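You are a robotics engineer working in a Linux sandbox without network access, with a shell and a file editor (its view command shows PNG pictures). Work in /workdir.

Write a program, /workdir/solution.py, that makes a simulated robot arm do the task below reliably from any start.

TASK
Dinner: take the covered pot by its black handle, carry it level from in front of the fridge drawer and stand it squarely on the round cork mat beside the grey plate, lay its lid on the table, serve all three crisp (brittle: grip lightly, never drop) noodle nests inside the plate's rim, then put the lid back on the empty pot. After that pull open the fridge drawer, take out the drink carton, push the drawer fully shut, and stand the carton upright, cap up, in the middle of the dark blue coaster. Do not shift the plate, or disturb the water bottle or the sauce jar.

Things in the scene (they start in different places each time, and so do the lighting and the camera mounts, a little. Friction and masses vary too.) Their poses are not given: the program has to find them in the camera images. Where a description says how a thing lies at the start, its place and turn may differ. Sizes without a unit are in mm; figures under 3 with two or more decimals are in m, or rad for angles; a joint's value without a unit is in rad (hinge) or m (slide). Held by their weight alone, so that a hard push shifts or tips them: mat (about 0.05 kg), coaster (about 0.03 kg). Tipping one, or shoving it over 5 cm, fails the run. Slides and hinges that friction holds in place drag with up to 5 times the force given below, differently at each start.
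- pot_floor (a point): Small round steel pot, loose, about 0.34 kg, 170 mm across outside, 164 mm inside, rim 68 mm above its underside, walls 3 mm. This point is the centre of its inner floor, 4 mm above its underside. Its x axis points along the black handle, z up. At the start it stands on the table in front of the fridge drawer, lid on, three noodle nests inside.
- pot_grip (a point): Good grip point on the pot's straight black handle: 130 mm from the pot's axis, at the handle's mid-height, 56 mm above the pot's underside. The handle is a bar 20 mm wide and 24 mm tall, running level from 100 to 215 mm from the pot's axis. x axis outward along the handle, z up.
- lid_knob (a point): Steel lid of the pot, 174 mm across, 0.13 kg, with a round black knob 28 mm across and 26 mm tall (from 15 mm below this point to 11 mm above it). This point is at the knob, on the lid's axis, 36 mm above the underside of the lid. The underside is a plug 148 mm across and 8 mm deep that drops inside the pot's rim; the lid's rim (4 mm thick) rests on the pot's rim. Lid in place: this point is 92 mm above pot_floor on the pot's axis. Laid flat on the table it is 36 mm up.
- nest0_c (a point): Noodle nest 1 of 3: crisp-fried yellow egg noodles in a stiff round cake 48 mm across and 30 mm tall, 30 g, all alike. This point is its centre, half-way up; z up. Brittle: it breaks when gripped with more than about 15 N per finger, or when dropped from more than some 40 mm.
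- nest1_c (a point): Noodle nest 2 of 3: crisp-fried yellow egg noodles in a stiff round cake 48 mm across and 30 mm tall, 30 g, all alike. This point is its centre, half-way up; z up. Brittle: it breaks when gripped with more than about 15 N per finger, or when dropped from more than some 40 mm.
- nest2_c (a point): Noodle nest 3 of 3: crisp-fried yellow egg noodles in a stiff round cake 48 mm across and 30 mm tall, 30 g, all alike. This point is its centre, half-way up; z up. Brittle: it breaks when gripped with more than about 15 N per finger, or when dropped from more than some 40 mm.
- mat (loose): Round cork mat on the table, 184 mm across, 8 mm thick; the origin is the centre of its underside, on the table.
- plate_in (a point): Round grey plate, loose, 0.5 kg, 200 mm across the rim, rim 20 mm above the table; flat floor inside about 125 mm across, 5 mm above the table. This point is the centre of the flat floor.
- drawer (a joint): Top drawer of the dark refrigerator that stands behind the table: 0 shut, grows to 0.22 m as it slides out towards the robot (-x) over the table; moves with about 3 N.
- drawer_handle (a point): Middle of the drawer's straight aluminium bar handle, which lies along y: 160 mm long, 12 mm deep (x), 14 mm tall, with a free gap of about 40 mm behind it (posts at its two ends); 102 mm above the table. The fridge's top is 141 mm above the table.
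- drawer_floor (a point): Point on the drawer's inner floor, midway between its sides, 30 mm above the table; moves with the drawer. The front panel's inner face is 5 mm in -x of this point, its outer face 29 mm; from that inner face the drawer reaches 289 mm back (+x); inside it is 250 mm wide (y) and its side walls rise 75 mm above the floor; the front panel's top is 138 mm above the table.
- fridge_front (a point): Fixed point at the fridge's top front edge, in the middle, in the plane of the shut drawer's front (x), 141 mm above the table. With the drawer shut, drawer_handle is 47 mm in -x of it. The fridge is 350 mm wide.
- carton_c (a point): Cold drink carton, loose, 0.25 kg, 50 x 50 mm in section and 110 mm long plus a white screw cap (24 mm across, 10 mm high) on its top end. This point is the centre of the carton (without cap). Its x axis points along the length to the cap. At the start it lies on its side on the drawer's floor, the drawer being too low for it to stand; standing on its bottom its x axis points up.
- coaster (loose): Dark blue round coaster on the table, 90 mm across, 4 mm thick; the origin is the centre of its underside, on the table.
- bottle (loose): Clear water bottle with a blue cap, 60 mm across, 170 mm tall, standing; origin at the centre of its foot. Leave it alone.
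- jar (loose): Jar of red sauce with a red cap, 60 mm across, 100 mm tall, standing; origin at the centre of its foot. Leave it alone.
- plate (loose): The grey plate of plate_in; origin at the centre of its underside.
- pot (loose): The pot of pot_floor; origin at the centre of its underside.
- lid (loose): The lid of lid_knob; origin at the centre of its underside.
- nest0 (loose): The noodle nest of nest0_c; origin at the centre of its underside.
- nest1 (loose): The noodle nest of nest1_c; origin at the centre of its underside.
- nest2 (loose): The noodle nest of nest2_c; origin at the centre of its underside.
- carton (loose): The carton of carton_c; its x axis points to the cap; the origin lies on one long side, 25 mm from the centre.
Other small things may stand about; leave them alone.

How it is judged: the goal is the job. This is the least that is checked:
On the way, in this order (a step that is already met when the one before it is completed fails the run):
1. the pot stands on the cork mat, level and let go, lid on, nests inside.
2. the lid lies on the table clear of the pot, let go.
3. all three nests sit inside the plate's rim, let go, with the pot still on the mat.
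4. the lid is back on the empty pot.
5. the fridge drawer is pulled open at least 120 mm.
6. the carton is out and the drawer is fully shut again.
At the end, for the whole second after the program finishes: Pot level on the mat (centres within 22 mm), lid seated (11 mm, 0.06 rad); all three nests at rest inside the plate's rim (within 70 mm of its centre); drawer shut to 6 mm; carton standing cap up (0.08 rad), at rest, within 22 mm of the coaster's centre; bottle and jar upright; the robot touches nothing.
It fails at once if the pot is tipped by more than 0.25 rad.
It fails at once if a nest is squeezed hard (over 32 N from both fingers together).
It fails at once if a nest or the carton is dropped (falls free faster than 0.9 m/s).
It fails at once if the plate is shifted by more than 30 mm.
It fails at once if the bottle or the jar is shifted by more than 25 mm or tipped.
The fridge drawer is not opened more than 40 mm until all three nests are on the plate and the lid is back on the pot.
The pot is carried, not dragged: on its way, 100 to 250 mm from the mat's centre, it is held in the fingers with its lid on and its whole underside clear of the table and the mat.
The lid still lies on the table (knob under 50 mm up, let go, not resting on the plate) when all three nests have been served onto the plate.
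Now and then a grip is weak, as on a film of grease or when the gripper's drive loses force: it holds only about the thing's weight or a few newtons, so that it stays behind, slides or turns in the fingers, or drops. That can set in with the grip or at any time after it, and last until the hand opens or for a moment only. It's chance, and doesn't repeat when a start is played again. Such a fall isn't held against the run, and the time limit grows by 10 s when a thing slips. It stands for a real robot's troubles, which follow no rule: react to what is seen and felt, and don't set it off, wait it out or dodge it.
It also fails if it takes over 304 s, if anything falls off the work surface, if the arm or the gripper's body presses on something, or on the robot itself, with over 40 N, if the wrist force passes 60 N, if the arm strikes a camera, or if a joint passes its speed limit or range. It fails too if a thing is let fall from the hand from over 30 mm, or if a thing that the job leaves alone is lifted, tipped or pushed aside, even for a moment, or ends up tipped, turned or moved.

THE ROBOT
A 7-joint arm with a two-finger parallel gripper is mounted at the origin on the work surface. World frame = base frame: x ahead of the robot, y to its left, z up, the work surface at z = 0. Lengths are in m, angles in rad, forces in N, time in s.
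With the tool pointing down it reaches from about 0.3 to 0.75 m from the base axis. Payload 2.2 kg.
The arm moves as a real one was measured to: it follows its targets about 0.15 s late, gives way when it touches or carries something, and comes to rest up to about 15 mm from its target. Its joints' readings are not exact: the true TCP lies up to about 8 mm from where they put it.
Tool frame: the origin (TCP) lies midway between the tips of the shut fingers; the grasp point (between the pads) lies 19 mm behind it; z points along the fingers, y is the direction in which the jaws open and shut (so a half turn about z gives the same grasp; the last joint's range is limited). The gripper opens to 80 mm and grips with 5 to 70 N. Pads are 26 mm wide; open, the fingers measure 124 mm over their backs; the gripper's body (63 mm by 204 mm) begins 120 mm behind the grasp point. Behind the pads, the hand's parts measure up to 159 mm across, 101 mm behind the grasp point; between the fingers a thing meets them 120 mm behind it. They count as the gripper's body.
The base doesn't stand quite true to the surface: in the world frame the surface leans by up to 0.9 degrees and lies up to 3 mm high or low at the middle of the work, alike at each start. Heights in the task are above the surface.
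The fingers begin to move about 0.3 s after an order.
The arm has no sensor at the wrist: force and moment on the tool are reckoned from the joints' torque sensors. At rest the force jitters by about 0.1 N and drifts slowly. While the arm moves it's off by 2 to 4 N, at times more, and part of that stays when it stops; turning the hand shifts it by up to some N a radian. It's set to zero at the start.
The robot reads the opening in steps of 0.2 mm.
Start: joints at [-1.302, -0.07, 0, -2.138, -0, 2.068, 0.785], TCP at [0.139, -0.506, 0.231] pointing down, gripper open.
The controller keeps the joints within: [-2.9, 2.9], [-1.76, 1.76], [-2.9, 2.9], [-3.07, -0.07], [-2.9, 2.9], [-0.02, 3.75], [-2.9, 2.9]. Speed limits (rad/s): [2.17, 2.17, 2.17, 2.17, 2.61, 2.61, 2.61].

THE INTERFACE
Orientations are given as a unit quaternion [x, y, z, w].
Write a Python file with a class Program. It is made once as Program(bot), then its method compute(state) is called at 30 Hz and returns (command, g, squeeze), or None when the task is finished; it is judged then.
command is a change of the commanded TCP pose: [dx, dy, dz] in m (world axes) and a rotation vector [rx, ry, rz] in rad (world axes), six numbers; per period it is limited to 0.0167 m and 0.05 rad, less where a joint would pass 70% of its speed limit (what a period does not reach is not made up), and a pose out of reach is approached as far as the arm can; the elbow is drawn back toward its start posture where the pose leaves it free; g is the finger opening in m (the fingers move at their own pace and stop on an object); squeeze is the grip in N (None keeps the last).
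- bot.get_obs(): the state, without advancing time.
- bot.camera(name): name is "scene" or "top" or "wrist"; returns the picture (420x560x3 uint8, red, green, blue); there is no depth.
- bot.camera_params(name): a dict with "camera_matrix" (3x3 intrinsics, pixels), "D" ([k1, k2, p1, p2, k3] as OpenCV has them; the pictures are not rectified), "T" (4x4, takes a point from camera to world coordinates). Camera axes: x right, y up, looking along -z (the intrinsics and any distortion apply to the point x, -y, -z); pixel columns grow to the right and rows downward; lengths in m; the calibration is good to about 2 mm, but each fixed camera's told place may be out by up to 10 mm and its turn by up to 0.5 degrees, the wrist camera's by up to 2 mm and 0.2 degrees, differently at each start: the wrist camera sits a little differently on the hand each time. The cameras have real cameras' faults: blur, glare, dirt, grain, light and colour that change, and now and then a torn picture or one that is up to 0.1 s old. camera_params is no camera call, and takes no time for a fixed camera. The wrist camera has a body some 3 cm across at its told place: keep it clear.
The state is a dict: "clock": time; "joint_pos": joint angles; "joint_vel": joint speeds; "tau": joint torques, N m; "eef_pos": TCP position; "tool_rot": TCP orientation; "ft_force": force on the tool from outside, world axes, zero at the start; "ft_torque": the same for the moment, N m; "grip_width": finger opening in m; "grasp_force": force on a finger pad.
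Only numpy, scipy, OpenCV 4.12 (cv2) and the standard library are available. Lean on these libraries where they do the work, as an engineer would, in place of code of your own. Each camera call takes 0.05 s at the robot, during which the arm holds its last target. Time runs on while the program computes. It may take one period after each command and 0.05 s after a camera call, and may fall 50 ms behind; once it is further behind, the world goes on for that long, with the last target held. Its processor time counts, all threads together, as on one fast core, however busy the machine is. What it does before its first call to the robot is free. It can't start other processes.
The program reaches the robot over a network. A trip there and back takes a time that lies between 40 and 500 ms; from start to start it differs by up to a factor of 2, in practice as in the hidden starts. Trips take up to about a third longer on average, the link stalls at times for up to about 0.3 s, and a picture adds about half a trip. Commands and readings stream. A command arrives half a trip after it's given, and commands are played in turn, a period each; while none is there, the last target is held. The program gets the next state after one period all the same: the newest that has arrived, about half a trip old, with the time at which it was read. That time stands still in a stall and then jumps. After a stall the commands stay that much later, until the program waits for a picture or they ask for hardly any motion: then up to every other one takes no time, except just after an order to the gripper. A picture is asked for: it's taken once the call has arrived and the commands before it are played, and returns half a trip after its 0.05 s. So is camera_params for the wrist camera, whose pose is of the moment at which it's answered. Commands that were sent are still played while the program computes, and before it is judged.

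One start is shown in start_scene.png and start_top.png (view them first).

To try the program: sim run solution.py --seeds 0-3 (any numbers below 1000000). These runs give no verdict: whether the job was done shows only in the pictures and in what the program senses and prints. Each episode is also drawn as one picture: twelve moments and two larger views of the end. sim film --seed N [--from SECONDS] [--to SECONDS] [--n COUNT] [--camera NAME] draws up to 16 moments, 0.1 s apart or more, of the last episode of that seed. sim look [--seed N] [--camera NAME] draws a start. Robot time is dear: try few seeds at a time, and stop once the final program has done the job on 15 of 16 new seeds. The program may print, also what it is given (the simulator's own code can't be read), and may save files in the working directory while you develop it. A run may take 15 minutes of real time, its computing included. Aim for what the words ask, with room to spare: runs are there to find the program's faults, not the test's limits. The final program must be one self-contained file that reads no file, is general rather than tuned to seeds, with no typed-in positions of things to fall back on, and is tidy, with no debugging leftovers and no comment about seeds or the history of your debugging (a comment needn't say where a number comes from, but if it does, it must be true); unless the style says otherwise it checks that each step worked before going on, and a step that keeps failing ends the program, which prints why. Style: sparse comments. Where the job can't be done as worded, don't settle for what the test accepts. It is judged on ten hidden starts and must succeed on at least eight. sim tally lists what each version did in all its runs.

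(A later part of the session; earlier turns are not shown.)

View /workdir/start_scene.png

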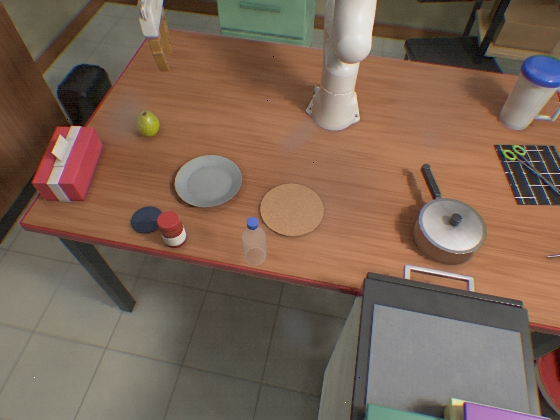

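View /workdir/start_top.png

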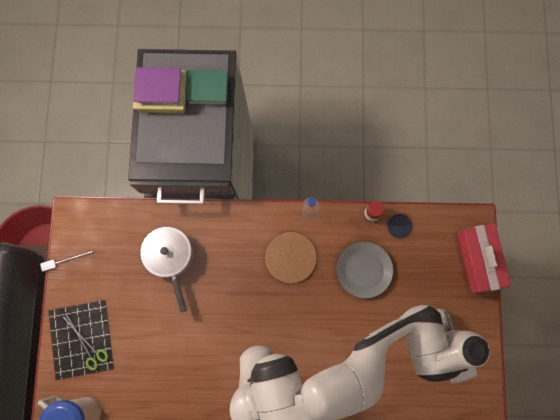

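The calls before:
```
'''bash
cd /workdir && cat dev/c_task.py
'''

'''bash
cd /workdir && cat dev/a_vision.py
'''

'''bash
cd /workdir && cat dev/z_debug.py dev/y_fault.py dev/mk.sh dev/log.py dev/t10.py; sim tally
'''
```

```text
# ---------------------------------------------------------------- the job

class Program:
    def __init__(self, bot):
        self.arm = Arm(bot)
        self.rough, self.things = {}, {}
        self.levels = {}
        self.handle = self.lid_yaw = None
        self.nests_in_pot, self.nests_on_plate = [], []
        self.lost = None
        self.glance = 0
        self.unloaded, self.wide = 0.0, OPEN
        self.script = self.run()

    def compute(self, state):
        self.arm.state = state
        try:
            return next(self.script), self.arm.opening, self.arm.squeeze
        except StopIteration:
            return None

    def run(self):
        try:
            for step in (self.find_things, self.measure_things, self.move_pot, self.remove_lid):
                yield from self.attempt(step)
            for _ in range(6):
                if len(self.nests_on_plate) < 3:
                    yield from self.attempt(self.serve_nest)
            if len(self.nests_on_plate) < 3:
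                raise Failed("the nests do not stay on the plate")
            for step in (self.replace_lid, self.open_drawer, self.take_out_carton, self.shut_drawer, self.serve_carton):
                yield from self.attempt(step)
            print("Dinner is served.")
        except Failed as reason:
            print("Stopped:", reason)
        yield from self.arm.rest()

    def attempt(self, step, tries=5):
        for self.glance in range(tries):
            try:
                return (yield from step())
            except Retry as trouble:
                reason = f"{step.__name__}: {trouble}"
                print(reason)
                yield from self.recover()
        raise Failed(f"{reason} ({tries} tries)")

    def recover(self):
        """After a slip, put down whatever is still in the fingers and note where that was."""
        arm = self.arm
        if arm.watch is None:
            return
        arm.watch = None
        self.lost = arm.position
        yield from arm.move(pose(arm.position, *arm.ref[3:]), speed=0.25, trim=False)
        yield from arm.wait(arm.lag)
        if arm.width > arm.opening + 0.004:
            zero = self.unloaded
            yield from arm.creep(-UP, arm.ref[2] - self.ground(arm.ref, 0.008)[2], 0.025,
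                                 lambda: arm.force(3)[2] - zero > 3)
        yield from arm.fingers(self.wide)
        yield from arm.move(arm.shifted(0.05 * UP), speed=0.1)

    # ---- what is known about the scene

    def ground(self, point, height=0.0):
        """The point at this height above the table, whose lean is fitted to the things measured on it."""
        samples = np.array(list(self.levels.values()) or [np.zeros(3)])
        middle = samples.mean(0)
        d = samples - middle
        slope = np.linalg.solve(d[:, :2].T @ d[:, :2] + 0.03 * np.eye(2), d[:, :2].T @ d[:, 2])
        return at(point, middle[2] + (np.asarray(point)[:2] - middle[:2]) @ slope + height)

    def tall_things(self):
        bottle, jar = self.things["bottle"], self.things["jar"]
        return [(self.ground(bottle, 0.172), 0.02), (self.ground(bottle, 0.155), 0.03), (self.ground(jar, 0.102), 0.03)]

    def pot_shape(self):
        pot = self.things["pot"]
        handle = [(self.ground(pot + r * unit(self.handle), 0.078), 0.012) for r in np.arange(0.1, 0.22, 0.015)]
        return [(self.ground(pot, 0.09), 0.088), (self.ground(pot, 0.116), 0.014)] + handle

    def fridge_distance(self, points):
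        """Distance in plan from the shut fridge and its handle."""
        d = points[..., :2] - self.things["bar"][:2]
        return np.minimum(*(np.hypot(np.maximum(front - d[..., 0], 0), np.maximum(abs(d[..., 1]) - half, 0))
                            for front, half in ((-0.006, 0.085), (BAR_TO_FRONT, 0.175))))

    def before_fridge(self, distance):
        """A place on the strip of table that the pot has left free."""
        return self.ground(self.things["bar"] - (distance, 0, 0))

    def look(self, point, yaw=None, height=CRUISE):
        """Wrist picture with the point clear of the open fingers; each retry looks from elsewhere, against glare."""
        arm = self.arm
        if yaw is None:
            yaw = np.clip(arm.ref[3], bearing(point) - 0.8, bearing(point) + 0.8)
        goal = pose(at(point, height), yaw)
        ahead, aside = GLANCES[self.glance % len(GLANCES)]
        ahead += 0.15 * (height - CAMERA[2] - point[2])
        goal[:2] += attitude(goal).apply((ahead, aside, 0) - CAMERA)[:2]
        goal[:2] *= max(1, 0.3 / gap(goal, (0, 0)))
        if np.abs(goal - arm.ref).max() > 0.015 or arm.opening < OPEN:
            def open_when_clear():
                if arm.ref[2] > height - 0.03:
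                    arm.opening = OPEN
            yield from arm.move(*arm.route(goal, height), stop=open_when_clear)
            yield from arm.rest()
        return arm.picture("wrist")

    def locate(self, view, name, search=0.05):
        """Measure a round thing that stands on the table."""
        radius, height = ROUND[name]
        guess = self.ground(self.things[name], height)
        centre, share = find_circle(view, guess, radius, search)
        if share < 0.3 or abs(centre[2] - guess[2]) > 0.025:
            raise Retry(f"the {name} is not where it should be")
        if radius > 0.08:
            self.levels.setdefault(name, centre - height * UP)
        self.things[name] = view.onto(centre, self.ground(centre, height)[2])

    def find_things(self):
        yield from self.arm.wait(self.glance)
        view = self.arm.picture("top")
        self.rough = survey(view, self.arm.picture("scene"))
        self.things = dict(self.rough)
        self.handle, contrast = find_pot_handle(view, at(self.things["pot"], 0))
        if contrast < 0.05:
            raise Retry("the pot's handle is not in sight")

    def measure_things(self):
        """Measure the flat things from close by, and correct the other rough places by as much."""
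        things, rough = self.things, self.rough
        for name in ("coaster", "plate", "mat"):
            if things[name] is rough[name]:
                self.locate((yield from self.look(things[name], bearing(things[name]))), name)
        shift = np.median([at(things[name] - rough[name], 0) for name in ROUND], 0)
        for name in rough.keys() - ROUND.keys():
            things[name] = rough[name] + shift

    # ---- picking and placing

    def best_yaw(self, point, opening, yaws=None, obstacles=(), extra=None):
        """The yaw that leaves the hand most room at this point, and its merit."""
        yaws = np.arange(-3.2, 4.5, 0.1) if yaws is None else np.asarray(yaws)
        yaws = yaws[wrist_allows(point, yaws)]
        turns = Rotation.from_euler("ZX", np.c_[yaws, np.full(len(yaws), np.pi)]).as_matrix()
        hands = point + hand_points(opening) @ turns.transpose(0, 2, 1)
        merit = 2 * np.minimum(clearance(hands, self.tall_things()), 0.025)
        merit += np.minimum(clearance(hands, obstacles), 0.012)
        if extra:
            merit += extra(hands)
        merit -= 0.001 * (abs(yaws - bearing(point)) + abs(yaws - self.arm.ref[3]))
        return yaws[merit.argmax()], merit.max()

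    def travel(self, goal, height, load=0.0, speed=0.35):
        """Go to goal at this height, bending towards the base if the bottle or the jar is near the way."""
        arm, hand = self.arm, hand_points(self.arm.width)
        hand = np.vstack([hand, load * unit(np.arange(12) * np.pi / 6) + 0.03 * UP])
        options = []
        for bend in (0.0, 0.04, 0.08, 0.12):
            route = arm.route(goal, height)
            if bend:
                middle = (arm.ref + goal) / 2
                middle[:3] = at(middle[:3] - bend * unit(bearing(middle)), max(height, goal[2]))
                route = arm.route(middle, height)[:-1] + [middle] + route[-1 - (goal[2] < height - 0.003):]
            knots = [arm.ref] + route
            poses = [a + (b - a) * u for a, b in zip(knots, route) for u in (0.2, 0.4, 0.6, 0.8, 1.0)]
            room = clearance(np.array([p[:3] + attitude(p).apply(hand) for p in poses]), self.tall_things())
            options.append((np.maximum(0.03 - room, 0).max() + 0.02 * bend, route))
            if room.min() > 0.03:
                break
        yield from arm.move(*min(options, key=lambda o: o[0])[1], speed=speed)

    def pick(self, goal, depth, opening, sizes, squeeze, name, height=0.0):
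        """Come in along the fingers over the last depth, close, and keep watch on the grip."""
        arm = self.arm
        arm.opening = self.wide = opening
        hover = goal - np.r_[attitude(goal).apply(UP) * depth, 0, 0]
        yield from self.travel(hover, max(height, hover[2] + 0.05), speed=0.3)
        yield from arm.settle()
        yield from arm.approach(goal)
        self.unloaded = arm.force(6)[2]
        yield from arm.fingers(max(sizes[0] - 0.015, 0), squeeze)
        width = arm.width

        def watch():
            if arm.width < width - 0.008:
                raise Retry(f"the {name} slipped out")
        arm.watch = watch
        if not sizes[0] < width < sizes[1]:
            yield from self.release()
            yield from arm.move(hover, speed=0.12)
            raise Retry(f"the fingers closed to {width * 1000:.0f} mm on the {name}")
        yield from self.check_grip()

    def check_grip(self):
        """Before a thing leaves its place, a grip that has lost force is given up and taken anew."""
        for _ in range(8):
            if self.arm.state["grasp_force"] > 0.5 * self.arm.squeeze:
                return
            yield from self.arm.wait(DT)
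        raise Retry("the grip is weak")

    def lift(self, height, speed=0.1):
        yield from self.arm.move(self.arm.shifted(height * UP), speed=speed)
        if self.arm.watch:
            yield from self.check_grip()

    def set_down(self, goal, weight=0.0, margin=0.008, speed=0.018):
        """Lower the held thing to just above its support, then on until the support is felt."""
        arm = self.arm
        zero = arm.force(12)[2]

        def landed():
            return arm.force(3)[2] - zero > weight + 3

        if not (yield from arm.move(goal + np.r_[margin * UP, 0, 0], speed=0.08, stop=landed)):
            yield from arm.settle()
            yield from arm.creep(-UP, margin + 0.012 + 0.003 * weight, speed, landed)
        yield from arm.move(arm.due, speed=0.1, trim=False)

    def release(self):
        self.arm.watch = None
        yield from self.arm.fingers(self.wide)

    # ---- the pot

    def plan_carry(self):
        """Grip yaw and waypoints (pot centre, handle bearing) that keep pot, handle and hand clear."""
        start, mat, bar = self.things["pot"], self.things["mat"], self.things["bar"]
        tall = [(top + UP, radius) for top, radius in self.tall_things()]
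        s = np.linspace(0, 1, 7)[1:, None]
        stick = np.array([0.1, 0.14, 0.18, 0.215])[:, None]
        options = []
        for back, bend, share, turn in product((0.0, 0.04, 0.08), (0.0, 0.05, 0.1), (0.0, 0.5, 1.0),
                                               np.radians(np.arange(-210, 211, 15))):
            knots = [(*start[:2], self.handle), (start[0] - back, start[1], self.handle),
                     (*((start[:2] + mat[:2]) / 2 - (bend, 0)), self.handle + share * turn),
                     (*mat[:2], self.handle + turn)]
            options.append((knots, 0.004 * abs(turn) + 0.08 * (back + bend) + 0.006 * abs(share - 0.5)))
        knots = np.array([o[0] for o in options])
        path = np.concatenate([knots[:, i, None] * (1 - s) + knots[:, i + 1, None] * s for i in range(3)], 1)
        centres, ways = path * (1, 1, 0), unit(path[..., 2])
        handles = centres[:, :, None] + ways[:, :, None] * stick
        grips = centres + POT_GRIP * ways
        across = unit(path[..., 2] + np.pi / 2)[:, :, None] * np.array([-0.1, -0.05, 0.05, 0.1])[:, None]
        reach = gap(grips, (0, 0))
        wants = [(clearance(centres[:, :, None], tall) - LID_RADIUS, 0.025),
                 (clearance(handles, tall) - 0.012, 0.04),
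                 (clearance(grips[:, :, None] + across, tall[:1]) - 0.03, 0.02),
                 (self.fridge_distance(centres) - LID_RADIUS, 0.03),
                 (self.fridge_distance(handles).min(-1) - 0.012, 0.03),
                 (self.fridge_distance(grips[:, :, None] + across / 2).min(-1), 0.025),
                 (gap(centres, self.things["plate"]) - 0.187, 0.01),
                 (gap(handles, (0, 0)).min(-1), 0.2), (reach, 0.345), (-reach, -0.7)]
        cost = np.array([o[1] for o in options])
        for have, want in wants:
            short = np.maximum(want - have, 0)
            cost += 4 * short.mean(1) + 2 * short[:, 5:].max(1)
        parked = handles[:, -1]
        from_drawer = np.hypot(np.maximum(bar[0] - 0.24 - parked[..., 0], 0),
                               np.maximum(abs(parked[..., 1] - bar[1]) - 0.175, 0))
        cost += 4 * np.maximum(0.05 - from_drawer.min(1), 0)
        cost += 2 * np.maximum(0.14 - gap(parked, self.things["plate"]).min(1), 0)
        sides = np.pi * np.arange(-4, 4)
        costs = [cost + 9 * ~wrist_allows(grips, path[..., 2] + side).all(1)
                 + 0.003 * abs(self.handle + side - self.arm.ref[3]) for side in sides]
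        k, i = np.unravel_index(np.argmin(costs), np.shape(costs))
        if DEBUG: print('%.3f' % np.min(costs), 'turn %.0f' % np.degrees(knots[i][3][2] - knots[i][0][2]), *['%4.0f/%-4.0f' % (h[i].min() * 1e3, h[i][5:].min() * 1e3) for h, w in wants], '%.0f' % (from_drawer[i].min() * 1e3))
        return sides[k], knots[i]

    def handle_reach(self, yaw):
        """Distance from the pot's axis at which to grip: as short as the fridge leaves room for."""
        bar = self.things["bar"]
        fridge = [(self.ground(bar + (x, y, 0), z), radius)
                  for x, half, z, radius in ((0, 0.074, 0.11, 0.007), (0.022, 0.064, 0.11, 0.017), (0.067, 0.155, 0.142, 0.02))
                  for y in np.linspace(-half, half, 31)]
        hand = attitude(pose(bar, yaw)).apply(hand_points(POT_OPENING))
        reaches = POT_GRIP + np.arange(4) * 0.011
        grips = self.ground(self.things["pot"], 0.036) + np.outer(reaches, unit(self.handle))
        return reaches[np.argmax(np.minimum(clearance(grips[:, None] + hand, fridge), 0.006) - 0.1 * reaches)]

    def sight_pot(self):
        """Measure the covered pot and its handle; returns the height of its underside above the table."""
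        yaw = self.handle + self.plan_carry()[0]
        guess = self.ground(self.things["pot"], 0.074)
        view = yield from self.look(guess + 0.09 * ramp(np.cos(yaw - self.handle), 0, 0.7) * unit(yaw), yaw, 0.23)
        lid, share = find_circle(view, guess, LID_RADIUS, 0.06)
        handle, contrast = find_pot_handle(view, lid - 0.072 * UP)
        if share < 0.3 or contrast < 0.1 or abs(lid[2] - guess[2]) > 0.025:
            raise Retry("the pot is not where it should be")
< truncated lines 293-406 >
    def sight_open_pot(self, yaw):
        guess = self.ground(self.things["pot"], MAT_TOP + POT_RIM)
        view = yield from self.look(guess, yaw)
        rim, share = find_circle(view, guess, 0.0845, 0.025)
        if share < 0.25:
            raise Retry("the open pot is not in sight")
        pot = self.things["pot"] = view.onto(rim, guess[2])
        self.nests_in_pot = find_nests(view, self.ground(pot, MAT_TOP + POT_FLOOR), 0.068)
        return self.nests_in_pot

    def sight_plate(self):
        """Count the nests on the plate, looking twice if some are unaccounted for; returns those on its slope."""
        nests = []
        for _ in range(2):
            view = yield from self.look(self.things["plate"])
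            self.locate(view, "plate", 0.03)
            nests = max(find_nests(view, self.ground(self.things["plate"], PLATE_FLOOR), 0.085), nests, key=len)
            if len(nests) + len(self.nests_in_pot) >= 3:
                break
            self.glance += 1
        self.nests_on_plate = [n for n in nests if gap(n, self.things["plate"]) < 0.058]
        return [n for n in nests if gap(n, self.things["plate"]) >= 0.058]

    def nest_yaw(self, nest, others, in_pot=False):
        pot = self.ground(self.things["pot"], MAT_TOP + POT_RIM)

        def wall(hands):
            room = np.where(hands[..., 2] < pot[2] + 0.006, 0.082 - gap(hands, pot), 1)
            return np.minimum(room.min(-1), 0.01)
        obstacles = [(n + NEST_HEIGHT * UP, NEST_RADIUS) for n in others if n is not nest]
        return self.best_yaw(nest + NEST_GRIP * UP, NEST_OPENING, None,
                             obstacles + ([] if in_pot else self.pot_shape()), wall if in_pot else None)

    def choose_from_pot(self):
        def easiest():
            plans = [(n, *self.nest_yaw(n, self.nests_in_pot, True)) for n in self.nests_in_pot]
            return max(plans, key=lambda p: p[2])[:2]

        yaw = easiest()[1] if self.nests_in_pot else self.lid_yaw
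        for _ in range(2):
            if not (yield from self.sight_open_pot(yaw)):
                return None
            nest, yaw = easiest()
            if abs(yaw - self.arm.ref[3]) < 0.7:
                break
        return nest, yaw

    def choose_stray(self):
        """A nest that has ended up on the plate's slope or on the table."""
        strays = yield from self.sight_plate()
        if len(self.nests_on_plate) == 3:
            return None
        if strays:
            nest = strays[0] + 0.005 * UP
            return nest, self.nest_yaw(nest, self.nests_on_plate)[0]
        middle = (self.things["pot"] + self.things["plate"]) / 2
        for place in (middle, middle - (0.12, 0, 0), middle + (0.12, 0, 0)):
            view = yield from self.look(self.ground(place), height=0.3)
            for nest in find_nests(view, self.ground(place), 0.2, 0.78):
                if min(gap(nest, self.things["pot"]), gap(nest, self.things["plate"])) > 0.105:
                    yaw, _ = self.nest_yaw(nest, [])
                    for close in find_nests((yield from self.look(nest, yaw)), self.ground(nest), 0.03):
                        return close, yaw
        raise Retry("a nest is missing")

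    def free_slot(self):
        """The next of three evenly spread places on the plate's floor, and the yaw to use there."""
        plate, served = self.ground(self.things["plate"], PLATE_FLOOR), self.nests_on_plate
        layouts = []
        for angle in np.radians(np.arange(0, 120, 10)):
            for radius in (0.034, 0.042):
                slots = plate + radius * unit(angle + np.arange(3) * 2 * np.pi / 3)
                room = np.min([gap(slots, n) for n in served] + [np.full(3, 0.058)], 0)
                keep = np.argsort(-room)[:3 - len(served)]
                tall = clearance(slots[keep], self.tall_things())
                layouts.append((room[keep].min() - 0.3 * radius + 0.01 * tall, slots[keep]))
        plans = [(slot, *self.nest_yaw(slot, served)) for slot in max(layouts, key=lambda l: l[0])[1]]
        return max(plans, key=lambda p: p[2])[:2]

    def serve_nest(self):
        lost, self.lost = self.lost, None
        if lost is not None and gap(lost, self.things["pot"]) > 0.06:
            yield from self.sight_plate()
            if len(self.nests_on_plate) == 3:
                return
        chosen = (yield from self.choose_from_pot()) or (yield from self.choose_stray())
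        if chosen is None:
            return
        nest, yaw = chosen
        clear = self.ground(self.things["pot"], MAT_TOP + POT_RIM + 0.036)[2]
        yield from self.pick(pose(nest + NEST_GRIP * UP, yaw), 0.032, NEST_OPENING, (0.026, 0.056), 8, "nest", 0.15)
        self.nests_in_pot = [n for n in self.nests_in_pot if n is not nest]
        yield from self.lift(0.03, 0.08)
        slot, yaw = self.free_slot()
        goal = pose(slot + NEST_GRIP * UP, yaw)
        yield from self.travel(goal + np.r_[0.04 * UP, 0, 0], clear, NEST_RADIUS, 0.25)
        yield from self.arm.settle(0.004, 0.5)
        yield from self.set_down(goal, margin=0.006, speed=0.014)
        yield from self.release()
        yield from self.lift(0.03, 0.08)
        before = len(self.nests_on_plate)
        yield from self.sight_plate()
        if len(self.nests_on_plate) <= before:
            raise Retry("the nest is not on the plate")

    # ---- the drawer

    def sight_bar(self, guess, yaw, search=0.03):
        guess = self.ground(guess, BAR_HEIGHT)
        bar, contrast = find_bar((yield from self.look(guess, yaw, 0.23)), guess + 0.005 * UP, (search, 0.04), 0.001)
        if contrast < 0.3:
            raise Retry("the drawer's handle is not in sight")
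        return at(bar, guess[2])

    def open_drawer(self):
        arm, things = self.arm, self.things
        yaw = np.pi / 2
        bar = yield from self.sight_bar(things.get("pulled", things["bar"]), yaw, 0.06 if "pulled" in things else 0.03)
        if "pulled" not in things:
            things["bar"] = bar
        things["pulled"] = bar.copy()
        goal = things["bar"][0] - 0.205
        if bar[0] > goal + 0.025:
            grasp = pose(bar - (0.003, 0, 0.014), yaw)
            yield from self.pick(grasp, 0.03, 0.031, (0.005, 0.018), 40, "drawer's handle", 0.17)
            zero, width = arm.force()[0], arm.width

            def pulled(short):
                things["pulled"][0] = arm.position[0]
                return arm.position[0] < goal + short or arm.force()[0] - zero > 28
            yield from arm.creep(-unit(0), bar[0] - goal + 0.05, 0.09, lambda: pulled(0.035), trim=False)
            yield from arm.creep(-unit(0), 0.07, 0.04, lambda: pulled(0.008), trim=False)
            yield from arm.relax()
            pulled(0)
            held = abs(arm.width - width) < 0.003
            yield from self.release()
            yield from self.lift(0.035)
            if not held:
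                things["pulled"] = yield from self.sight_bar(things["pulled"], yaw, 0.06)
        if things["pulled"][0] > goal + 0.025:
            raise Retry("the drawer is not open far enough")
        self.lost = None

    def shut_drawer(self):
        arm, things = self.arm, self.things
        shut, bar = things["bar"], things["pulled"]
        yaw = np.pi / 2
        arm.opening, arm.squeeze = 0.0, 60
        yield from self.travel(pose(self.ground(bar - (0.05, 0, 0), BAR_HEIGHT - 0.019), yaw), 0.19, speed=0.25)
        yield from arm.settle(0.004, 0.6)
        zero = arm.force(8)[0]

        def resisted():
            return zero - arm.force()[0] > 25
        yield from arm.creep(unit(0), shut[0] - bar[0] + 0.08, 0.09,
                             lambda: resisted() or arm.position[0] > shut[0] - 0.05, trim=False)
        yield from arm.creep(unit(0), 0.1, 0.035, resisted, trim=False)
        things["pulled"] = at(arm.position + (0.019, 0, 0), shut[2])
        yield from arm.move(pose(arm.position - (0.02, 0, 0), yaw), speed=0.15, trim=False)
        things["pulled"] = yield from self.sight_bar(things["pulled"], yaw)
        if things["pulled"][0] < shut[0] - 0.003:
            raise Retry("the drawer is not shut")

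    # ---- the carton

    def sight_carton(self, places, yaw=None):
        """Find the carton near one of these points of a floor; returns (standing, underside, bearing)."""
        if self.lost is not None:
            places = [self.ground(self.lost)] + places
            self.lost = None
        for floor in places + ["scene", "top"]:
            if isinstance(floor, str):
                floor = self.ground(spot_carton(self.arm.picture(floor))[0])
                if not 0.3 < gap(floor, (0, 0)) < 0.75:
                    continue
            for search in (0.14, 0.03):
                view = yield from self.look(floor + 0.08 * UP, yaw, 0.24)
                base, angle, score = find_standing_carton(view, floor, search)
                standing = score > 0.5
                if not standing:
                    base, angle, score = find_lying_carton(view, floor, search)
                    if score < 0.46:
                        break
                if gap(base, floor) < 0.06:
                    return standing, base, angle
                floor = base
        raise Retry("the carton is not in sight")

    def lay_carton(self, base, angle, standing, obstacles=()):
        """Move the carton to the table before the fridge, a lying one with its cap away from the robot."""
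        spot = self.before_fridge(0.31)
        half_turns = np.pi * np.arange(-2, 3)
        yaws = angle + (half_turns if not standing else np.r_[half_turns, half_turns + np.pi / 2])
        grip = (0.078 if standing else 0.014) * UP
        yaw, _ = self.best_yaw(base + grip, 0.074, yaws, obstacles)
        ends = bearing(spot) + yaw - angle + 2 * np.pi * np.arange(-2, 3)
        end = bearing(spot) if standing else min(ends[wrist_allows(spot, ends)], key=lambda y: abs(y - yaw))
        yield from self.pick(pose(base + grip, yaw), 0.045, 0.074, (0.042, 0.058), 35, "carton", 0.18)
        yield from self.lift(0.03)
        yield from self.travel(pose(spot + grip + 0.03 * UP, end), spot[2] + grip[2] + 0.17, 0.06, 0.28)
        yield from self.set_down(pose(spot + grip, end), 2.5)
        yield from self.release()
        yield from self.lift(0.045)
        return spot

    def take_out_carton(self):
        bar = self.things["pulled"]
        panel = bar[0] + BAR_TO_FRONT
        inside = self.ground(bar + (0.15, 0, 0), DRAWER_FLOOR)
        self.lost = None
        standing, base, angle = yield from self.sight_carton([inside, self.before_fridge(0.31)], 0.0)
        if base[0] > panel and abs(base[1] - bar[1]) < 0.125:
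            front = [(self.ground((panel + 0.012, y), 0.138), 0.012) for y in bar[1] + np.arange(-0.17, 0.18, 0.01)]
            spot = yield from self.lay_carton(base, angle, standing, front)
            standing, base, angle = yield from self.sight_carton([spot], bearing(spot))
        if base[0] > bar[0]:
            raise Retry("the carton is in the drawer's way")
        self.things["carton"] = base

    def stand_carton(self, base, angle):
        """Grip the lying carton with the hand leaning over its cap, and swing it upright."""
        arm = self.arm
        angle = bearing(unit(angle))
        grasp = pose(base + 0.02 * UP - 0.011 * unit(angle), angle, -0.8)
        yield from self.pick(grasp, 0.055, 0.076, (0.042, 0.058), 45, "carton", 0.12)
        held = attitude(grasp).inv().apply(base + 0.025 * UP - grasp[:3])
        spot = self.before_fridge(0.19)
        goal = pose(spot + 0.055 * UP, bearing(spot) + 1.35, grasp[4] + np.pi / 2)
        goal[:3] -= attitude(goal).apply(held)
        above = goal + np.r_[0.032 * UP, 0, 0]
        turned = pose(at(grasp[:3] + (above[:3] - grasp[:3]) / 2, above[2]), goal[3], grasp[4] / 2)
        yield from arm.move(arm.shifted(0.04 * UP), turned, above, speed=0.2, spin=0.9, pivot=held)
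        yield from arm.settle(0.005, 0.6)
        yield from self.set_down(goal, 2.5, 0.014)
        yield from self.release()
        yield from arm.move(arm.shifted(-0.075 * attitude(goal).apply(UP)), speed=0.12)
        self.things["carton"] = spot

    def carry_carton(self, base, angle):
        """Take the standing carton by its top to the coaster, round the food rather than over it."""
        arm, coaster = self.arm, self.ground(self.things["coaster"], 0.004)
        grip = 0.078 * UP
        end, _ = self.best_yaw(coaster + grip, 0.074)
        yaw, _ = self.best_yaw(base + grip, 0.074, angle + np.pi / 2 * np.arange(-4, 5))
        yield from self.pick(pose(base + grip, yaw), 0.045, 0.074, (0.042, 0.058), 40, "carton", 0.18)
        goal = pose(coaster + grip, end)
        if gap(base, coaster) < 0.05:
            goal[3] = yaw
            yield from self.lift(0.02)
        else:
            height = self.ground(self.things["pot"], 0.22)[2]
            ways = [np.array([base, 0.3 * unit(0.0), r * unit(a), coaster])
                    for r in (0.3, 0.4, 0.5) for a in bearing(coaster) * np.array([0.5, 0.75, 1.0, 1.25])]
            way = min(ways, key=self.exposure)
            share = np.r_[0, np.cumsum(gap(way[1:], way[:-1]))]
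            yaws = yaw + (end - yaw) * share / share[-1]
            yield from self.lift(0.02)
            yield from arm.move(*(pose(at(p, height), y) for p, y in zip(way, yaws)),
                                goal + np.r_[0.04 * UP, 0, 0], speed=0.3)
        self.things["carton"] = coaster
        yield from self.set_down(goal, 2.5)
        yield from self.release()
        yield from self.lift(0.05)

    def exposure(self, way):
        """Length of a path, with what lies over other things counted many times."""
        points = np.linspace(way[:-1], way[1:], 20)
        over = sum(ramp(gap(points, self.things[name]) - radius, 0.05, 0)
                   for name, radius in (("pot", 0.09), ("plate", 0.1), ("jar", 0.08), ("bottle", 0.1)))
        return gap(way[1:], way[:-1]) @ (1 + 10 * over.mean(0))

    def serve_carton(self):
        if self.lost is not None and 0.04 < gap(self.lost, self.things["coaster"]) < 0.15:
            with suppress(Retry):
                self.locate((yield from self.look(self.things["coaster"])), "coaster")
        for _ in range(6):
            places = [self.ground(self.things["carton"]), self.before_fridge(0.25)]
            standing, base, angle = yield from self.sight_carton(places)
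            self.things["carton"] = base
            if standing and gap(base, self.things["coaster"]) < 0.012:
                return
            if standing:
                yield from self.carry_carton(base, angle)
            elif gap(base, self.before_fridge(0.31)) < 0.04 and unit(angle) @ unit(bearing(base)) > 0.95:
                yield from self.stand_carton(base, angle)
            else:
                self.things["carton"] = yield from self.lay_carton(base, angle, False, self.pot_shape())
        raise Retry("the carton does not end up on the coaster")
```

```text
"""Serve dinner: pot to the mat, nests to the plate, lid back on, carton from the fridge to the coaster."""
from collections import deque
from contextlib import suppress
from itertools import product

import cv2
import numpy as np
from scipy import ndimage, optimize
from scipy.spatial.transform import Rotation

cv2.setNumThreads(1)

DEBUG = False
DT = 1 / 30
UP = np.array([0.0, 0.0, 1.0])
OPEN = 0.08
CRUISE = 0.215
GLANCES = [(0, 0), (0, 0.045), (0.03, -0.045), (0.04, 0.02), (-0.015, -0.025)]
CAMERA = np.array([0.077, -0.016, -0.184])
FINGER_RISE, FINGER_THICKNESS = [0, 0.03, 0.054, 0.081, 0.12], [0.002, 0.014, 0.024, 0.034, 0.034]

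# Radius and height of each round thing's upper edge.
ROUND = {"plate": (0.1, 0.02), "mat": (0.092, 0.008), "coaster": (0.045, 0.004)}
POT_RIM, POT_FLOOR, PLATE_FLOOR, MAT_TOP = 0.068, 0.004, 0.005, 0.008
LID_RADIUS, LID_ON_TABLE, LID_ON_POT, KNOB_OPENING = 0.087, 0.012, 0.08, 0.054
NEST_RADIUS, NEST_HEIGHT = 0.024, 0.03
BAR_HEIGHT, BAR_TO_FRONT, DRAWER_FLOOR = 0.102, 0.047, 0.03
POT_GRIP, POT_OPENING, POT_DROOP = 0.118, 0.038, 0.04
NEST_GRIP, NEST_OPENING = 0.009, 0.061


class Failed(Exception):
    """The job cannot go on."""


class Retry(Exception):
    """This attempt at a step went wrong."""


def unit(angle):
    angle = np.asarray(angle, float)
    return np.stack([np.cos(angle), np.sin(angle), np.zeros_like(angle)], -1)


def at(point, z):
    return np.array([point[0], point[1], z])


def gap(a, b):
    return np.linalg.norm(np.asarray(a)[..., :2] - np.asarray(b)[..., :2], axis=-1)


def bearing(v):
    return np.arctan2(v[..., 1], v[..., 0])


def ramp(value, zero, one):
    return np.clip((value - zero) / (one - zero), 0, 1)


# ---------------------------------------------------------------- vision

class View:
    """A calibrated picture that is sampled at world points."""

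    def __init__(self, image, params):
        self.image = image.astype(np.float32)
        self.K, self.D, self.T = params["camera_matrix"], params["D"], params["T"]
        self.eye = self.T[:3, 3]
        self.valid = np.ones(image.shape[:2], np.float32)

    def project(self, points):
        # cv2.projectPoints is too slow for whole grids, as it also computes a Jacobian.
        c = ((points - self.eye) @ self.T[:3, :3]).astype(np.float32)
        depth = np.maximum(-c[..., 2], 1e-3)
        x, y = c[..., 0] / depth, -c[..., 1] / depth
        k1, k2, p1, p2, k3 = map(float, self.D)
        r2 = np.minimum(x * x + y * y, 0.9)
        f = 1 + r2 * (k1 + r2 * (k2 + r2 * k3))
        u = x * f + 2 * p1 * x * y + p2 * (r2 + 2 * x * x)
        v = y * f + 2 * p2 * x * y + p1 * (r2 + 2 * y * y)
        return np.stack([u * self.K[0, 0] + self.K[0, 2], v * self.K[1, 1] + self.K[1, 2]], -1).astype(np.float32)

    def onto(self, points, z):
        """Where the lines of sight through these points meet the level z."""
        rays = points - self.eye
        return self.eye + rays * (z - self.eye[2]) / rays[..., 2:]

    def mask_fingers(self, position, rotation, width):
        for side in (-1, 1):
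            corners = [(x, side * (width / 2 + y), z)
                       for rise, thick in zip(FINGER_RISE, FINGER_THICKNESS)
                       for x in (-0.016, 0.016) for y in (-0.003, thick + 0.003) for z in (0.003 - rise,)]
            outline = cv2.convexHull(self.project(position + rotation.apply(corners)))
            cv2.fillConvexPoly(self.valid, outline.astype(np.int32), 0)

    def sample(self, points):
        """Colour and visibility at an array of points with at least two axes."""
        uv = self.project(points).reshape(len(points), -1, 2)
        colour = cv2.remap(self.image, uv, None, cv2.INTER_LINEAR, borderMode=cv2.BORDER_REPLICATE)
        seen = cv2.remap(self.valid, uv, None, cv2.INTER_LINEAR) > 0.99
        return colour.reshape(points.shape), seen.reshape(points.shape[:-1])


class Plan:
    """A view resampled onto a level plane, with colour measures that ignore the exposure."""

    def __init__(self, view, centre, half, step):
        self.step = step
        x, y = (c + np.arange(-h, h, step) for c, h in zip(centre, np.broadcast_to(half, 2)))
        self.points = np.stack(np.broadcast_arrays(x[:, None], y, centre[2]), -1)
        rgb, self.seen = view.sample(self.points)
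        r, g, b = cv2.split(np.log(cv2.GaussianBlur(rgb, (0, 0), 1.0) + 12))
        self.light, self.warm, self.red = (r + g + b) / 3, r - b, r - g
        channels = (self.light, 1.5 * self.warm, 1.5 * self.red)
        gx, gy = (np.stack([cv2.Sobel(c, -1, *d, scale=1 / 8) for c in channels]) for d in ((0, 1), (1, 0)))
        weight = self.seen / ((gx * gx + gy * gy).sum(0) + 0.02 ** 2)
        self.edges = (gx * gx - gy * gy).sum(0) * weight, (2 * gx * gy).sum(0) * weight

    def offsets(self, reach):
        n = int(reach / self.step) + 3
        a = np.arange(-n, n + 1) * self.step
        return np.meshgrid(a, a, indexing="ij")

    @staticmethod
    def correlate(image, kernel):
        return cv2.filter2D(image, -1, kernel.astype(np.float32), borderType=cv2.BORDER_CONSTANT)

    def mean(self, image, outer, inner=0.0):
        r = np.hypot(*self.offsets(outer))
        kernel, seen = (r >= inner) & (r <= outer), self.seen.astype(np.float32)
        return self.correlate(image * seen, kernel) / (self.correlate(seen, kernel) + 0.01)

    def outline(self, distance, normal):
        """At each place, the share of an outline along which the picture has edges of the right direction."""
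        w = np.exp(-0.5 * (distance / self.step) ** 2)
        w /= w.sum()
        return sum(self.correlate(e, w * f(2 * normal)) for e, f in zip(self.edges, (np.cos, np.sin)))

    def ring(self, radius):
        x, y = self.offsets(radius)
        return self.outline(np.hypot(x, y) - radius, np.arctan2(y, x))

    def box(self, length, width, angle):
        x, y = self.offsets(np.hypot(length, width) / 2)
        u = abs(x * np.cos(angle) + y * np.sin(angle)) - length / 2
        v = abs(y * np.cos(angle) - x * np.sin(angle)) - width / 2
        return self.outline(np.maximum(u, v), angle + (v > u) * np.pi / 2)

    def beyond(self, points, distance):
        return np.all([gap(self.points, p) > distance for p in points], 0)

    def best(self, score):
        i = np.unravel_index(np.argmax(score), score.shape)
        return self.points[i].copy(), float(score[i])


def fit_circle(view, centre, radius):
    """Centre in 3-D of a level circle of known radius, and the share of its edge that agrees."""
    directions = unit(np.arange(120) * np.pi / 60)
    for span in (0.008, 0.004):
        points = centre + directions[:, None] * (radius + np.arange(-span, span, 0.0004))[:, None]
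        colour, seen = view.sample(points)
        slope = np.linalg.norm(ndimage.gaussian_filter1d(np.log(colour + 12), 1.5, axis=1, order=1), axis=-1)
        edge = points[np.arange(len(points)), slope.argmax(1)][seen.all(1)]
        if len(edge) < 30:
            return centre, 0.0
        fit = optimize.least_squares(lambda c: gap(view.onto(edge, c[2]), c) - radius, centre,
                                     loss="cauchy", f_scale=0.0005)
        centre = fit.x
    return centre, float((abs(fit.fun) < 0.001).sum() / len(directions))


def find_circle(view, guess, radius, search):
    plan = Plan(view, guess, radius + search + 0.01, 0.002)
    centre, _ = plan.best(plan.ring(radius) * (gap(plan.points, guess) < search))
    return fit_circle(view, centre, radius)


def find_pot_handle(view, base):
    """Direction of the dark, colourless bar that leaves the pot standing at base."""
    angles = np.arange(720) * np.pi / 360
    along, across = np.linspace(0.11, 0.2, 16), np.array([-0.021, -0.007, 0, 0.007, 0.021])
    points = (base + 0.058 * UP + unit(angles)[:, None, None] * along[:, None, None]
              + unit(angles + np.pi / 2)[:, None, None] * across[:, None])
    colour, seen = view.sample(points)
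    colour = np.log(colour + 12)
    f = colour[..., 0] - colour[..., 2] + 0.6 * colour.mean(-1)
    contrast = np.clip(np.minimum(f[..., 0], f[..., 4]) - f[..., 1:4].mean(-1), -0.2, 1.0)
    score = ndimage.gaussian_filter1d((contrast * seen.all(-1)).mean(1), 3, mode="wrap")
    return angles[score.argmax()], float(score.max())


def find_bar(view, guess, search, step):
    """The drawer's handle: a bright, colourless bar along y with a post behind each end."""
    plan = Plan(view, guess, np.add(search, (0.05, 0.12)), step)
    f = cv2.GaussianBlur(plan.light - plan.warm, (0, 0), 0.002 / step)
    x, y = plan.offsets(0.11)
    bar, line = (abs(x) < step / 2) & (abs(y) < 0.08), (abs(x) < step / 2) & (abs(y) > 0.085)
    posts = (x > 0.009) & (x < 0.033) & (abs(abs(y) - 0.074) < 0.003)
    score = 0
    for axis, kernel in ((0, bar / bar.sum() - 0.4 * line / line.sum()), (1, 0.5 * posts / posts.sum())):
        n = round(0.014 / step)
        ridge = f - np.maximum(np.roll(f, n, axis), np.roll(f, -n, axis))
        score += plan.correlate(np.maximum(ridge / (abs(ridge) + 0.12), -0.1) * plan.seen, kernel)
    score = cv2.GaussianBlur(score, (0, 0), 0.003 / step)
    return plan.best(score * np.all(abs(plan.points - guess)[..., :2] < search, -1))


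def find_lid(view, guess, search):
    """Centre of the lid's rim, which is told from other round things by the knob above it."""
    rim = Plan(view, guess, search + 0.1, 0.002)
    top = Plan(view, guess + 0.033 * UP, search + 0.1, 0.002)
    knob = ndimage.maximum_filter(top.ring(0.014) * ramp(top.mean(top.warm, 0.012), 0.7, 0.4), 9)
    centre, _ = rim.best(rim.ring(LID_RADIUS) * ramp(knob, 0.1, 0.5) * (gap(rim.points, guess) < search))
    centre, share = fit_circle(view, centre, LID_RADIUS)
    top = Plan(view, centre + 0.035 * UP, 0.03, 0.001)
    _, knob = top.best(top.ring(0.0135) * (gap(top.points, centre) < 0.006))
    return centre, share * (knob > 0.35)


def find_nests(view, floor, radius, least=0.6):
    """Centres of the undersides of the yellow cakes that stand within radius of the point floor."""
    plan = Plan(view, floor + 0.024 * UP, radius + 0.04, 0.0012 if radius < 0.1 else 0.002)
    inside = (gap(plan.points, floor) < radius) & plan.seen
    if not inside.any():
        return []
    yellow = plan.warm - 2 * plan.red
    yellow -= np.percentile(yellow[gap(plan.points, floor) < max(radius, 0.06)], 20)
    # Overexposure bleaches the yellow.
    yellow *= 1 + 2 * ramp(plan.light, np.log(235), np.log(265))
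    strength = max(plan.mean(yellow, 0.021)[inside].max(), 0.1)
    mask = ramp(yellow, 0.15 * strength, 0.5 * strength)
    score = plan.mean(mask, NEST_RADIUS) - 0.7 * plan.mean(mask, 0.031, 0.025) + 0.3 * plan.ring(NEST_RADIUS)
    score *= inside
    nests = []
    while True:
        centre, best = plan.best(score)
        if DEBUG: print('   ', centre, round(best, 2), round(strength, 2))
        if best < least:
            return nests
        nests.append(at(centre, floor[2]))
        score *= gap(plan.points, centre) > 0.04


def teal(plan):
    strength = np.clip(-(plan.mean(plan.red, 0.007) * plan.seen).min(), 0.1, 0.3)
    return ramp(-plan.red, 0.3 * strength, 0.7 * strength) * plan.seen


def spot_carton(view):
    """The most teal place on the table, and how teal it is."""
    plan = Plan(view, (0.4, 0, 0.05), (0.25, 0.65), 0.004)
    return plan.best(plan.mean(-plan.red - np.maximum(plan.warm, 0), 0.02) * plan.seen)


def refine_box(view, centre, length, width, angle):
    plan = Plan(view, centre, length / 2 + 0.025, 0.0012)
    near = gap(plan.points, centre) < 0.008
    angles = angle + np.radians(np.arange(-9, 10, 1.5))
    return max(((*plan.best(plan.box(length, width, a) * near), a) for a in angles), key=lambda f: f[1])


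def find_lying_carton(view, floor, search):
    """Middle of the carton's underside, bearing of its cap and a score; the orange band marks the bottom end."""
    plan = Plan(view, floor + 0.05 * UP, search + 0.07, 0.003)
    mask, (x, y), found = teal(plan), plan.offsets(0.075), []
    for angle in np.radians(np.arange(0, 360, 10)):
        u, v = x * np.cos(angle) + y * np.sin(angle), y * np.cos(angle) - x * np.sin(angle)
        body = (abs(u) < 0.055) & (abs(v) < 0.025)
        bands = ((u > -0.037) & (u < -0.006)) | ((u > 0.028) & (u < 0.04))
        body &= ~bands
        rest = (abs(u) < 0.065) & (abs(v) < 0.035) & ~body
        score = plan.correlate(mask, body / body.sum() - rest / rest.sum())
        found.append((*plan.best(score * (gap(plan.points, floor) < search)), angle))
    centre, score, angle = max(found, key=lambda f: f[1])
    centre, _, angle = refine_box(view, centre, 0.11, 0.05, angle)
    return at(centre, floor[2]), angle, score


def find_standing_carton(view, floor, search):
    """Middle of the carton's bottom, bearing of a side and a score; it must show its cap on a teal square."""
    plan = Plan(view, floor + 0.11 * UP, search + 0.05, 0.002)
    mask = teal(plan)
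    x, y = plan.offsets(0.024)
    band, sector = abs(np.hypot(x, y) - 0.02) < 0.004, np.arctan2(y, x) // (np.pi / 4) % 8
    around = np.min([plan.correlate(mask, k / k.sum()) for k in (band & (sector == i) for i in range(8))], 0)
    centre, score = plan.best((around - plan.mean(mask, 0.009)) * (gap(plan.points, floor) < search))
    near = Plan(view, centre, 0.06, 0.002)
    angle = max(np.radians(np.arange(0, 90, 9)),
                key=lambda a: (near.box(0.05, 0.05, a) * (gap(near.points, centre) < 0.008)).max())
    centre, _, angle = refine_box(view, centre, 0.05, 0.05, angle)
    return at(centre, floor[2]), angle, score


def survey(top, scene):
    """Rough places of everything from the overhead camera, with the scene camera as a witness."""
    def level(view, z):
        return Plan(view, (0.45, 0, z), (0.3, 0.7), 0.003)

    def woody(plan, outer, inner=0.0):
        return plan.mean(plan.warm, outer, inner) / np.median(plan.warm[:120][plan.seen[:120]])

    def knob(plan):
        return ramp(plan.mean(plan.light, 0.05, 0.025) - ndimage.minimum_filter(plan.light, 9), 0.05, 0.35)

    def find(name, plans, rate, least, apart=0.0):
        score = rate(plans[0])
        for witness in plans[1:]:
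            score += 0.7 * ndimage.maximum_filter(rate(witness), 21)
        things[name], score = plans[0].best(score * plans[0].beyond(things.values(), apart))
        if score < least:
            raise Retry(f"the {name} is not in sight")

    things = {}
    high, low = ([level(view, z) for view in (top, scene)] for z in (0.072, 0.012))
    find("pot", high, lambda p: p.ring(LID_RADIUS) * ramp(woody(p, 0.075, 0.03), 0.75, 0.5) * knob(p), 0.5)
    find("plate", low, lambda p: p.ring(0.1) * ramp(woody(p, 0.08), 0.75, 0.5), 0.5, 0.15)
    find("mat", low, lambda p: p.ring(0.092) * ramp(woody(p, 0.08), 0.2, 0.4), 0.45, 0.15)
    find("coaster", low, lambda p: p.ring(0.045) * ramp(woody(p, 0.035), 0.6, -0.1), 0.3, 0.115)
    find("jar", [level(top, 0.1)],
         lambda p: p.ring(0.028) * ramp(p.mean(p.red, 0.02) - p.mean(p.red, 0.05, 0.035), 0.0, 0.45), 0.15, 0.06)
    find("bottle", [level(top, 0.17)], lambda p: p.ring(0.015) * ramp(p.mean(p.warm, 0.011), 0.2, -0.8), 0.1, 0.05)
    things["bar"], score = find_bar(top, at(things["pot"] + (0.15, 0, 0), BAR_HEIGHT), (0.14, 0.2), 0.003)
    if DEBUG: print("bar", score)
    if score < 0.3:
        raise Retry("the drawer's handle is not in sight")
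    return things
```

```text


import time as _t, pickle as _pk, traceback as _tb, builtins as _b
np.set_printoptions(precision=4, suppress=True, linewidth=200)
_P, _pic = Program, Arm.picture
_LOG, _PICS, _EV, _S = [], [], [], {}
def print(*a):
    _EV.append((_S['arm'].state['clock'], tuple(map(str, a)))); _b.print('%.1f' % _S['arm'].state['clock'], *a)
def _picture(self, cam):
    v = _pic(self, cam)
    _PICS.append((cam, self.state['clock'], v.image.astype(np.uint8), v.valid.astype(np.uint8), dict(camera_matrix=v.K, D=v.D, T=v.T), _S.get('step')))
    return v
Arm.picture = _picture
class Program(_P):
    def __init__(self, bot):
        super().__init__(bot); _S['arm'] = self.arm; _S['t0'] = _t.time()
        self.tag = int(abs(bot.camera_params('top')['T'][0, 3]) * 1e7) % 100000
    def attempt(self, step, *a, **k):
        _S['step'] = step.__name__; print('>>', step.__name__)
        return (yield from super().attempt(step, *a, **k))
    def dump(self):
        _pk.dump((_LOG, _PICS, _EV), open('/workdir/dev/logs/%d.pkl' % self.tag, 'wb'))
    def compute(self, st):
        n = len(_PICS) + len(_EV)
        try: r = super().compute(st)
        except Exception: _b.print(_tb.format_exc()); r = None
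        a = self.arm
        _LOG.append((st, a.ref.copy(), a.bias.copy(), a.error.copy(), a.opening, a.squeeze))
        if len(_LOG) == 1: print('tag', self.tag)
        if r is None: print('end; trip %.3f wall %.0f' % (a.trip, _t.time() - _S['t0']), 'levels', [round(v[2] * 1e3, 1) for v in self.levels.values()]); self.dump()
        return r

_sd, _pick = Program.set_down, Program.pick
def _set_down(self, goal, *a, **k):
    yield from _sd(self, goal, *a, **k)
    print('  down dz %.1f' % ((self.arm.position[2] - goal[2]) * 1e3), 'dxy', (self.arm.position - goal[:3])[:2].round(4) * 1e3)
def _pk2(self, goal, *a, **k):
    yield from _pick(self, goal, *a, **k)
    print('  pick', a[4], goal.round(3), 'err', (self.arm.error[:3] * 1e3).round(1), 'w %.1f f %.1f' % (self.arm.width * 1e3, self.arm.state['grasp_force']))
Program.set_down, Program.pick = _set_down, _pk2
def _trace(name):
    f = globals()[name]
    def g(*a):
        r = f(*a); _EV.append((_S['arm'].state['clock'], (name, len(_PICS) - 1, a[1:], r))); return r
    globals()[name] = g
for _n in ('find_lid', 'find_nests', 'find_circle', 'find_bar', 'find_lying_carton', 'find_standing_carton', 'find_pot_handle'): _trace(_n)

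_PF = Program
class Program(_PF):
    def __init__(self, bot):
        super().__init__(bot); self.f = list(FAULTS); self.act = None; self.cnt = {}
    def pick(self, goal, *a, **k):
        yield from super().pick(goal, *a, **k)
        key = _S['step']; n = self.cnt[key] = self.cnt.get(key, 0) + 1
        for f in self.f:
            if f[:2] == (key, n): self.act = (self.arm.state['clock'] + f[2], f[3], self.arm.opening, self.arm.width); print('  FAULT armed', f)
    def compute(self, st):
        r = super().compute(st)
        if r and self.act:
            t0, mode, g0, w = self.act
            if r[1] != g0: self.act = None
            elif st['clock'] > t0:
                if mode == 'weak': r = (r[0], r[1], 5)
                elif st['clock'] < t0 + .45: r = (r[0], w + .012, r[2])
        return r
cd /workdir; cat dev/a_vision.py dev/b_arm.py dev/c_task.py > solution.py; cat solution.py dev/z_debug.py > dev/dbg.py
import sys,pickle,numpy as np
np.set_printoptions(precision=1,suppress=True,linewidth=220,floatmode='fixed')
log,pics,ev=pickle.load(open(f'dev/logs/{sys.argv[1]}.pkl','rb'))
a,b,k=float(sys.argv[2]),float(sys.argv[3]),int(sys.argv[4])
f=lambda v,s=1,d=1:' '.join(f'%{4+d}.{d}f'%(x*s) for x in v)
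for i,(st,ref,bias,err,g,sq) in enumerate(log):
    if a<=st['clock']<=b and i%k==0:
        print('%.2f'%st['clock'],'ref',f(ref[:3],1e3,0),f(ref[3:],1,2),'|z %.1f'%(st['eef_pos'][2]*1e3),'|e',f(err[:3],1e3),f(err[3:],1e3,0),'|b',f(bias[:3],1e3,0),'|F',f(st['ft_force']),'|M',f(st['ft_torque'][:2],1,2),'|g %.0f %.1f %.1f'%(g*1e3,st['grip_width']*1e3,st['grasp_force']))
import sys,glob,pickle,time; sys.path.insert(0,'.')
import solution as S
from solution import *
d=pickle.load(open('dev/s_96101.pkl','rb')); O=pickle.load(open('dev/layouts.pkl','rb'))
for i,o in enumerate(O):
    s=100+i; top=View(cv2.imread(f'dev/tops/s{s}.png')[...,::-1],d['top_p'])
    sc=View(cv2.imread(f'dev/scenes/s{s}.png')[...,::-1],d['scene_p']) if s<120 else top
    try: t=survey(top,sc)
    except Retry as e: print(s,e); continue
    bad={k:round(gap(t[k],o[k]),3) for k in t if gap(t[k],o[k])>.01}
    if bad: print(s,bad)
    P=object.__new__(Program); P.things=t;P.levels={};P.handle=bearing(o['h']-o['pot'])
    class A: ref=np.zeros(5)
    P.arm=A; S.DEBUG=True; t0=time.process_time(); print(s,'%4.0f'%np.degrees(P.handle),end=' '); P.plan_carry(); S.DEBUG=False
print(time.process_time()-t0)
version 1, dev/p0.py: 2 runs, on seeds 0-1; peak wrist force 0 N, highest fall 0 mm, largest shift of a thing to be left alone 0 mm
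version 2, dev/p1.py: 1 runs, on seeds 0; peak wrist force 29 N, highest fall 0 mm, largest shift of a thing to be left alone 0 mm
version 3, dev/dbg.py: 1 runs, on seeds 1; peak wrist force 12 N, highest fall 0 mm, largest shift of a thing to be left alone 0 mm
version 4, dev/dbg.py: 3 runs, on seeds 0,2,4; peak wrist force 11 N, highest fall 0 mm, largest shift of a thing to be left alone 0 mm
version 5, dev/dbg.py: 3 runs, on seeds 0,2,4; peak wrist force 28 N, highest fall 0 mm, largest shift of a thing to be left alone 0 mm
version 6, dev/dbg.py: 4 runs, on seeds 0,111,115,168; peak wrist force 33 N, highest fall 0 mm, largest shift of a thing to be left alone 0 mm
version 7, dev/dbg.py: 1 runs, on seeds 111; peak wrist force 28 N, highest fall 0 mm, largest shift of a thing to be left alone 0 mm
version 8, dev/fB.py: 1 runs, on seeds 162; peak wrist force 31 N, highest fall 66 mm, largest shift of a thing to be left alone 0 mm
version 9, dev/fC.py: 1 runs, on seeds 108; peak wrist force 31 N, highest fall 101 mm, largest shift of a thing to be left alone 2 mm
version 10, dev/fA.py: 1 runs, on seeds 121; peak wrist force 11 N, highest fall 90 mm, largest shift of a thing to be left alone 0 mm
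The program as it stands hasn't run.
```

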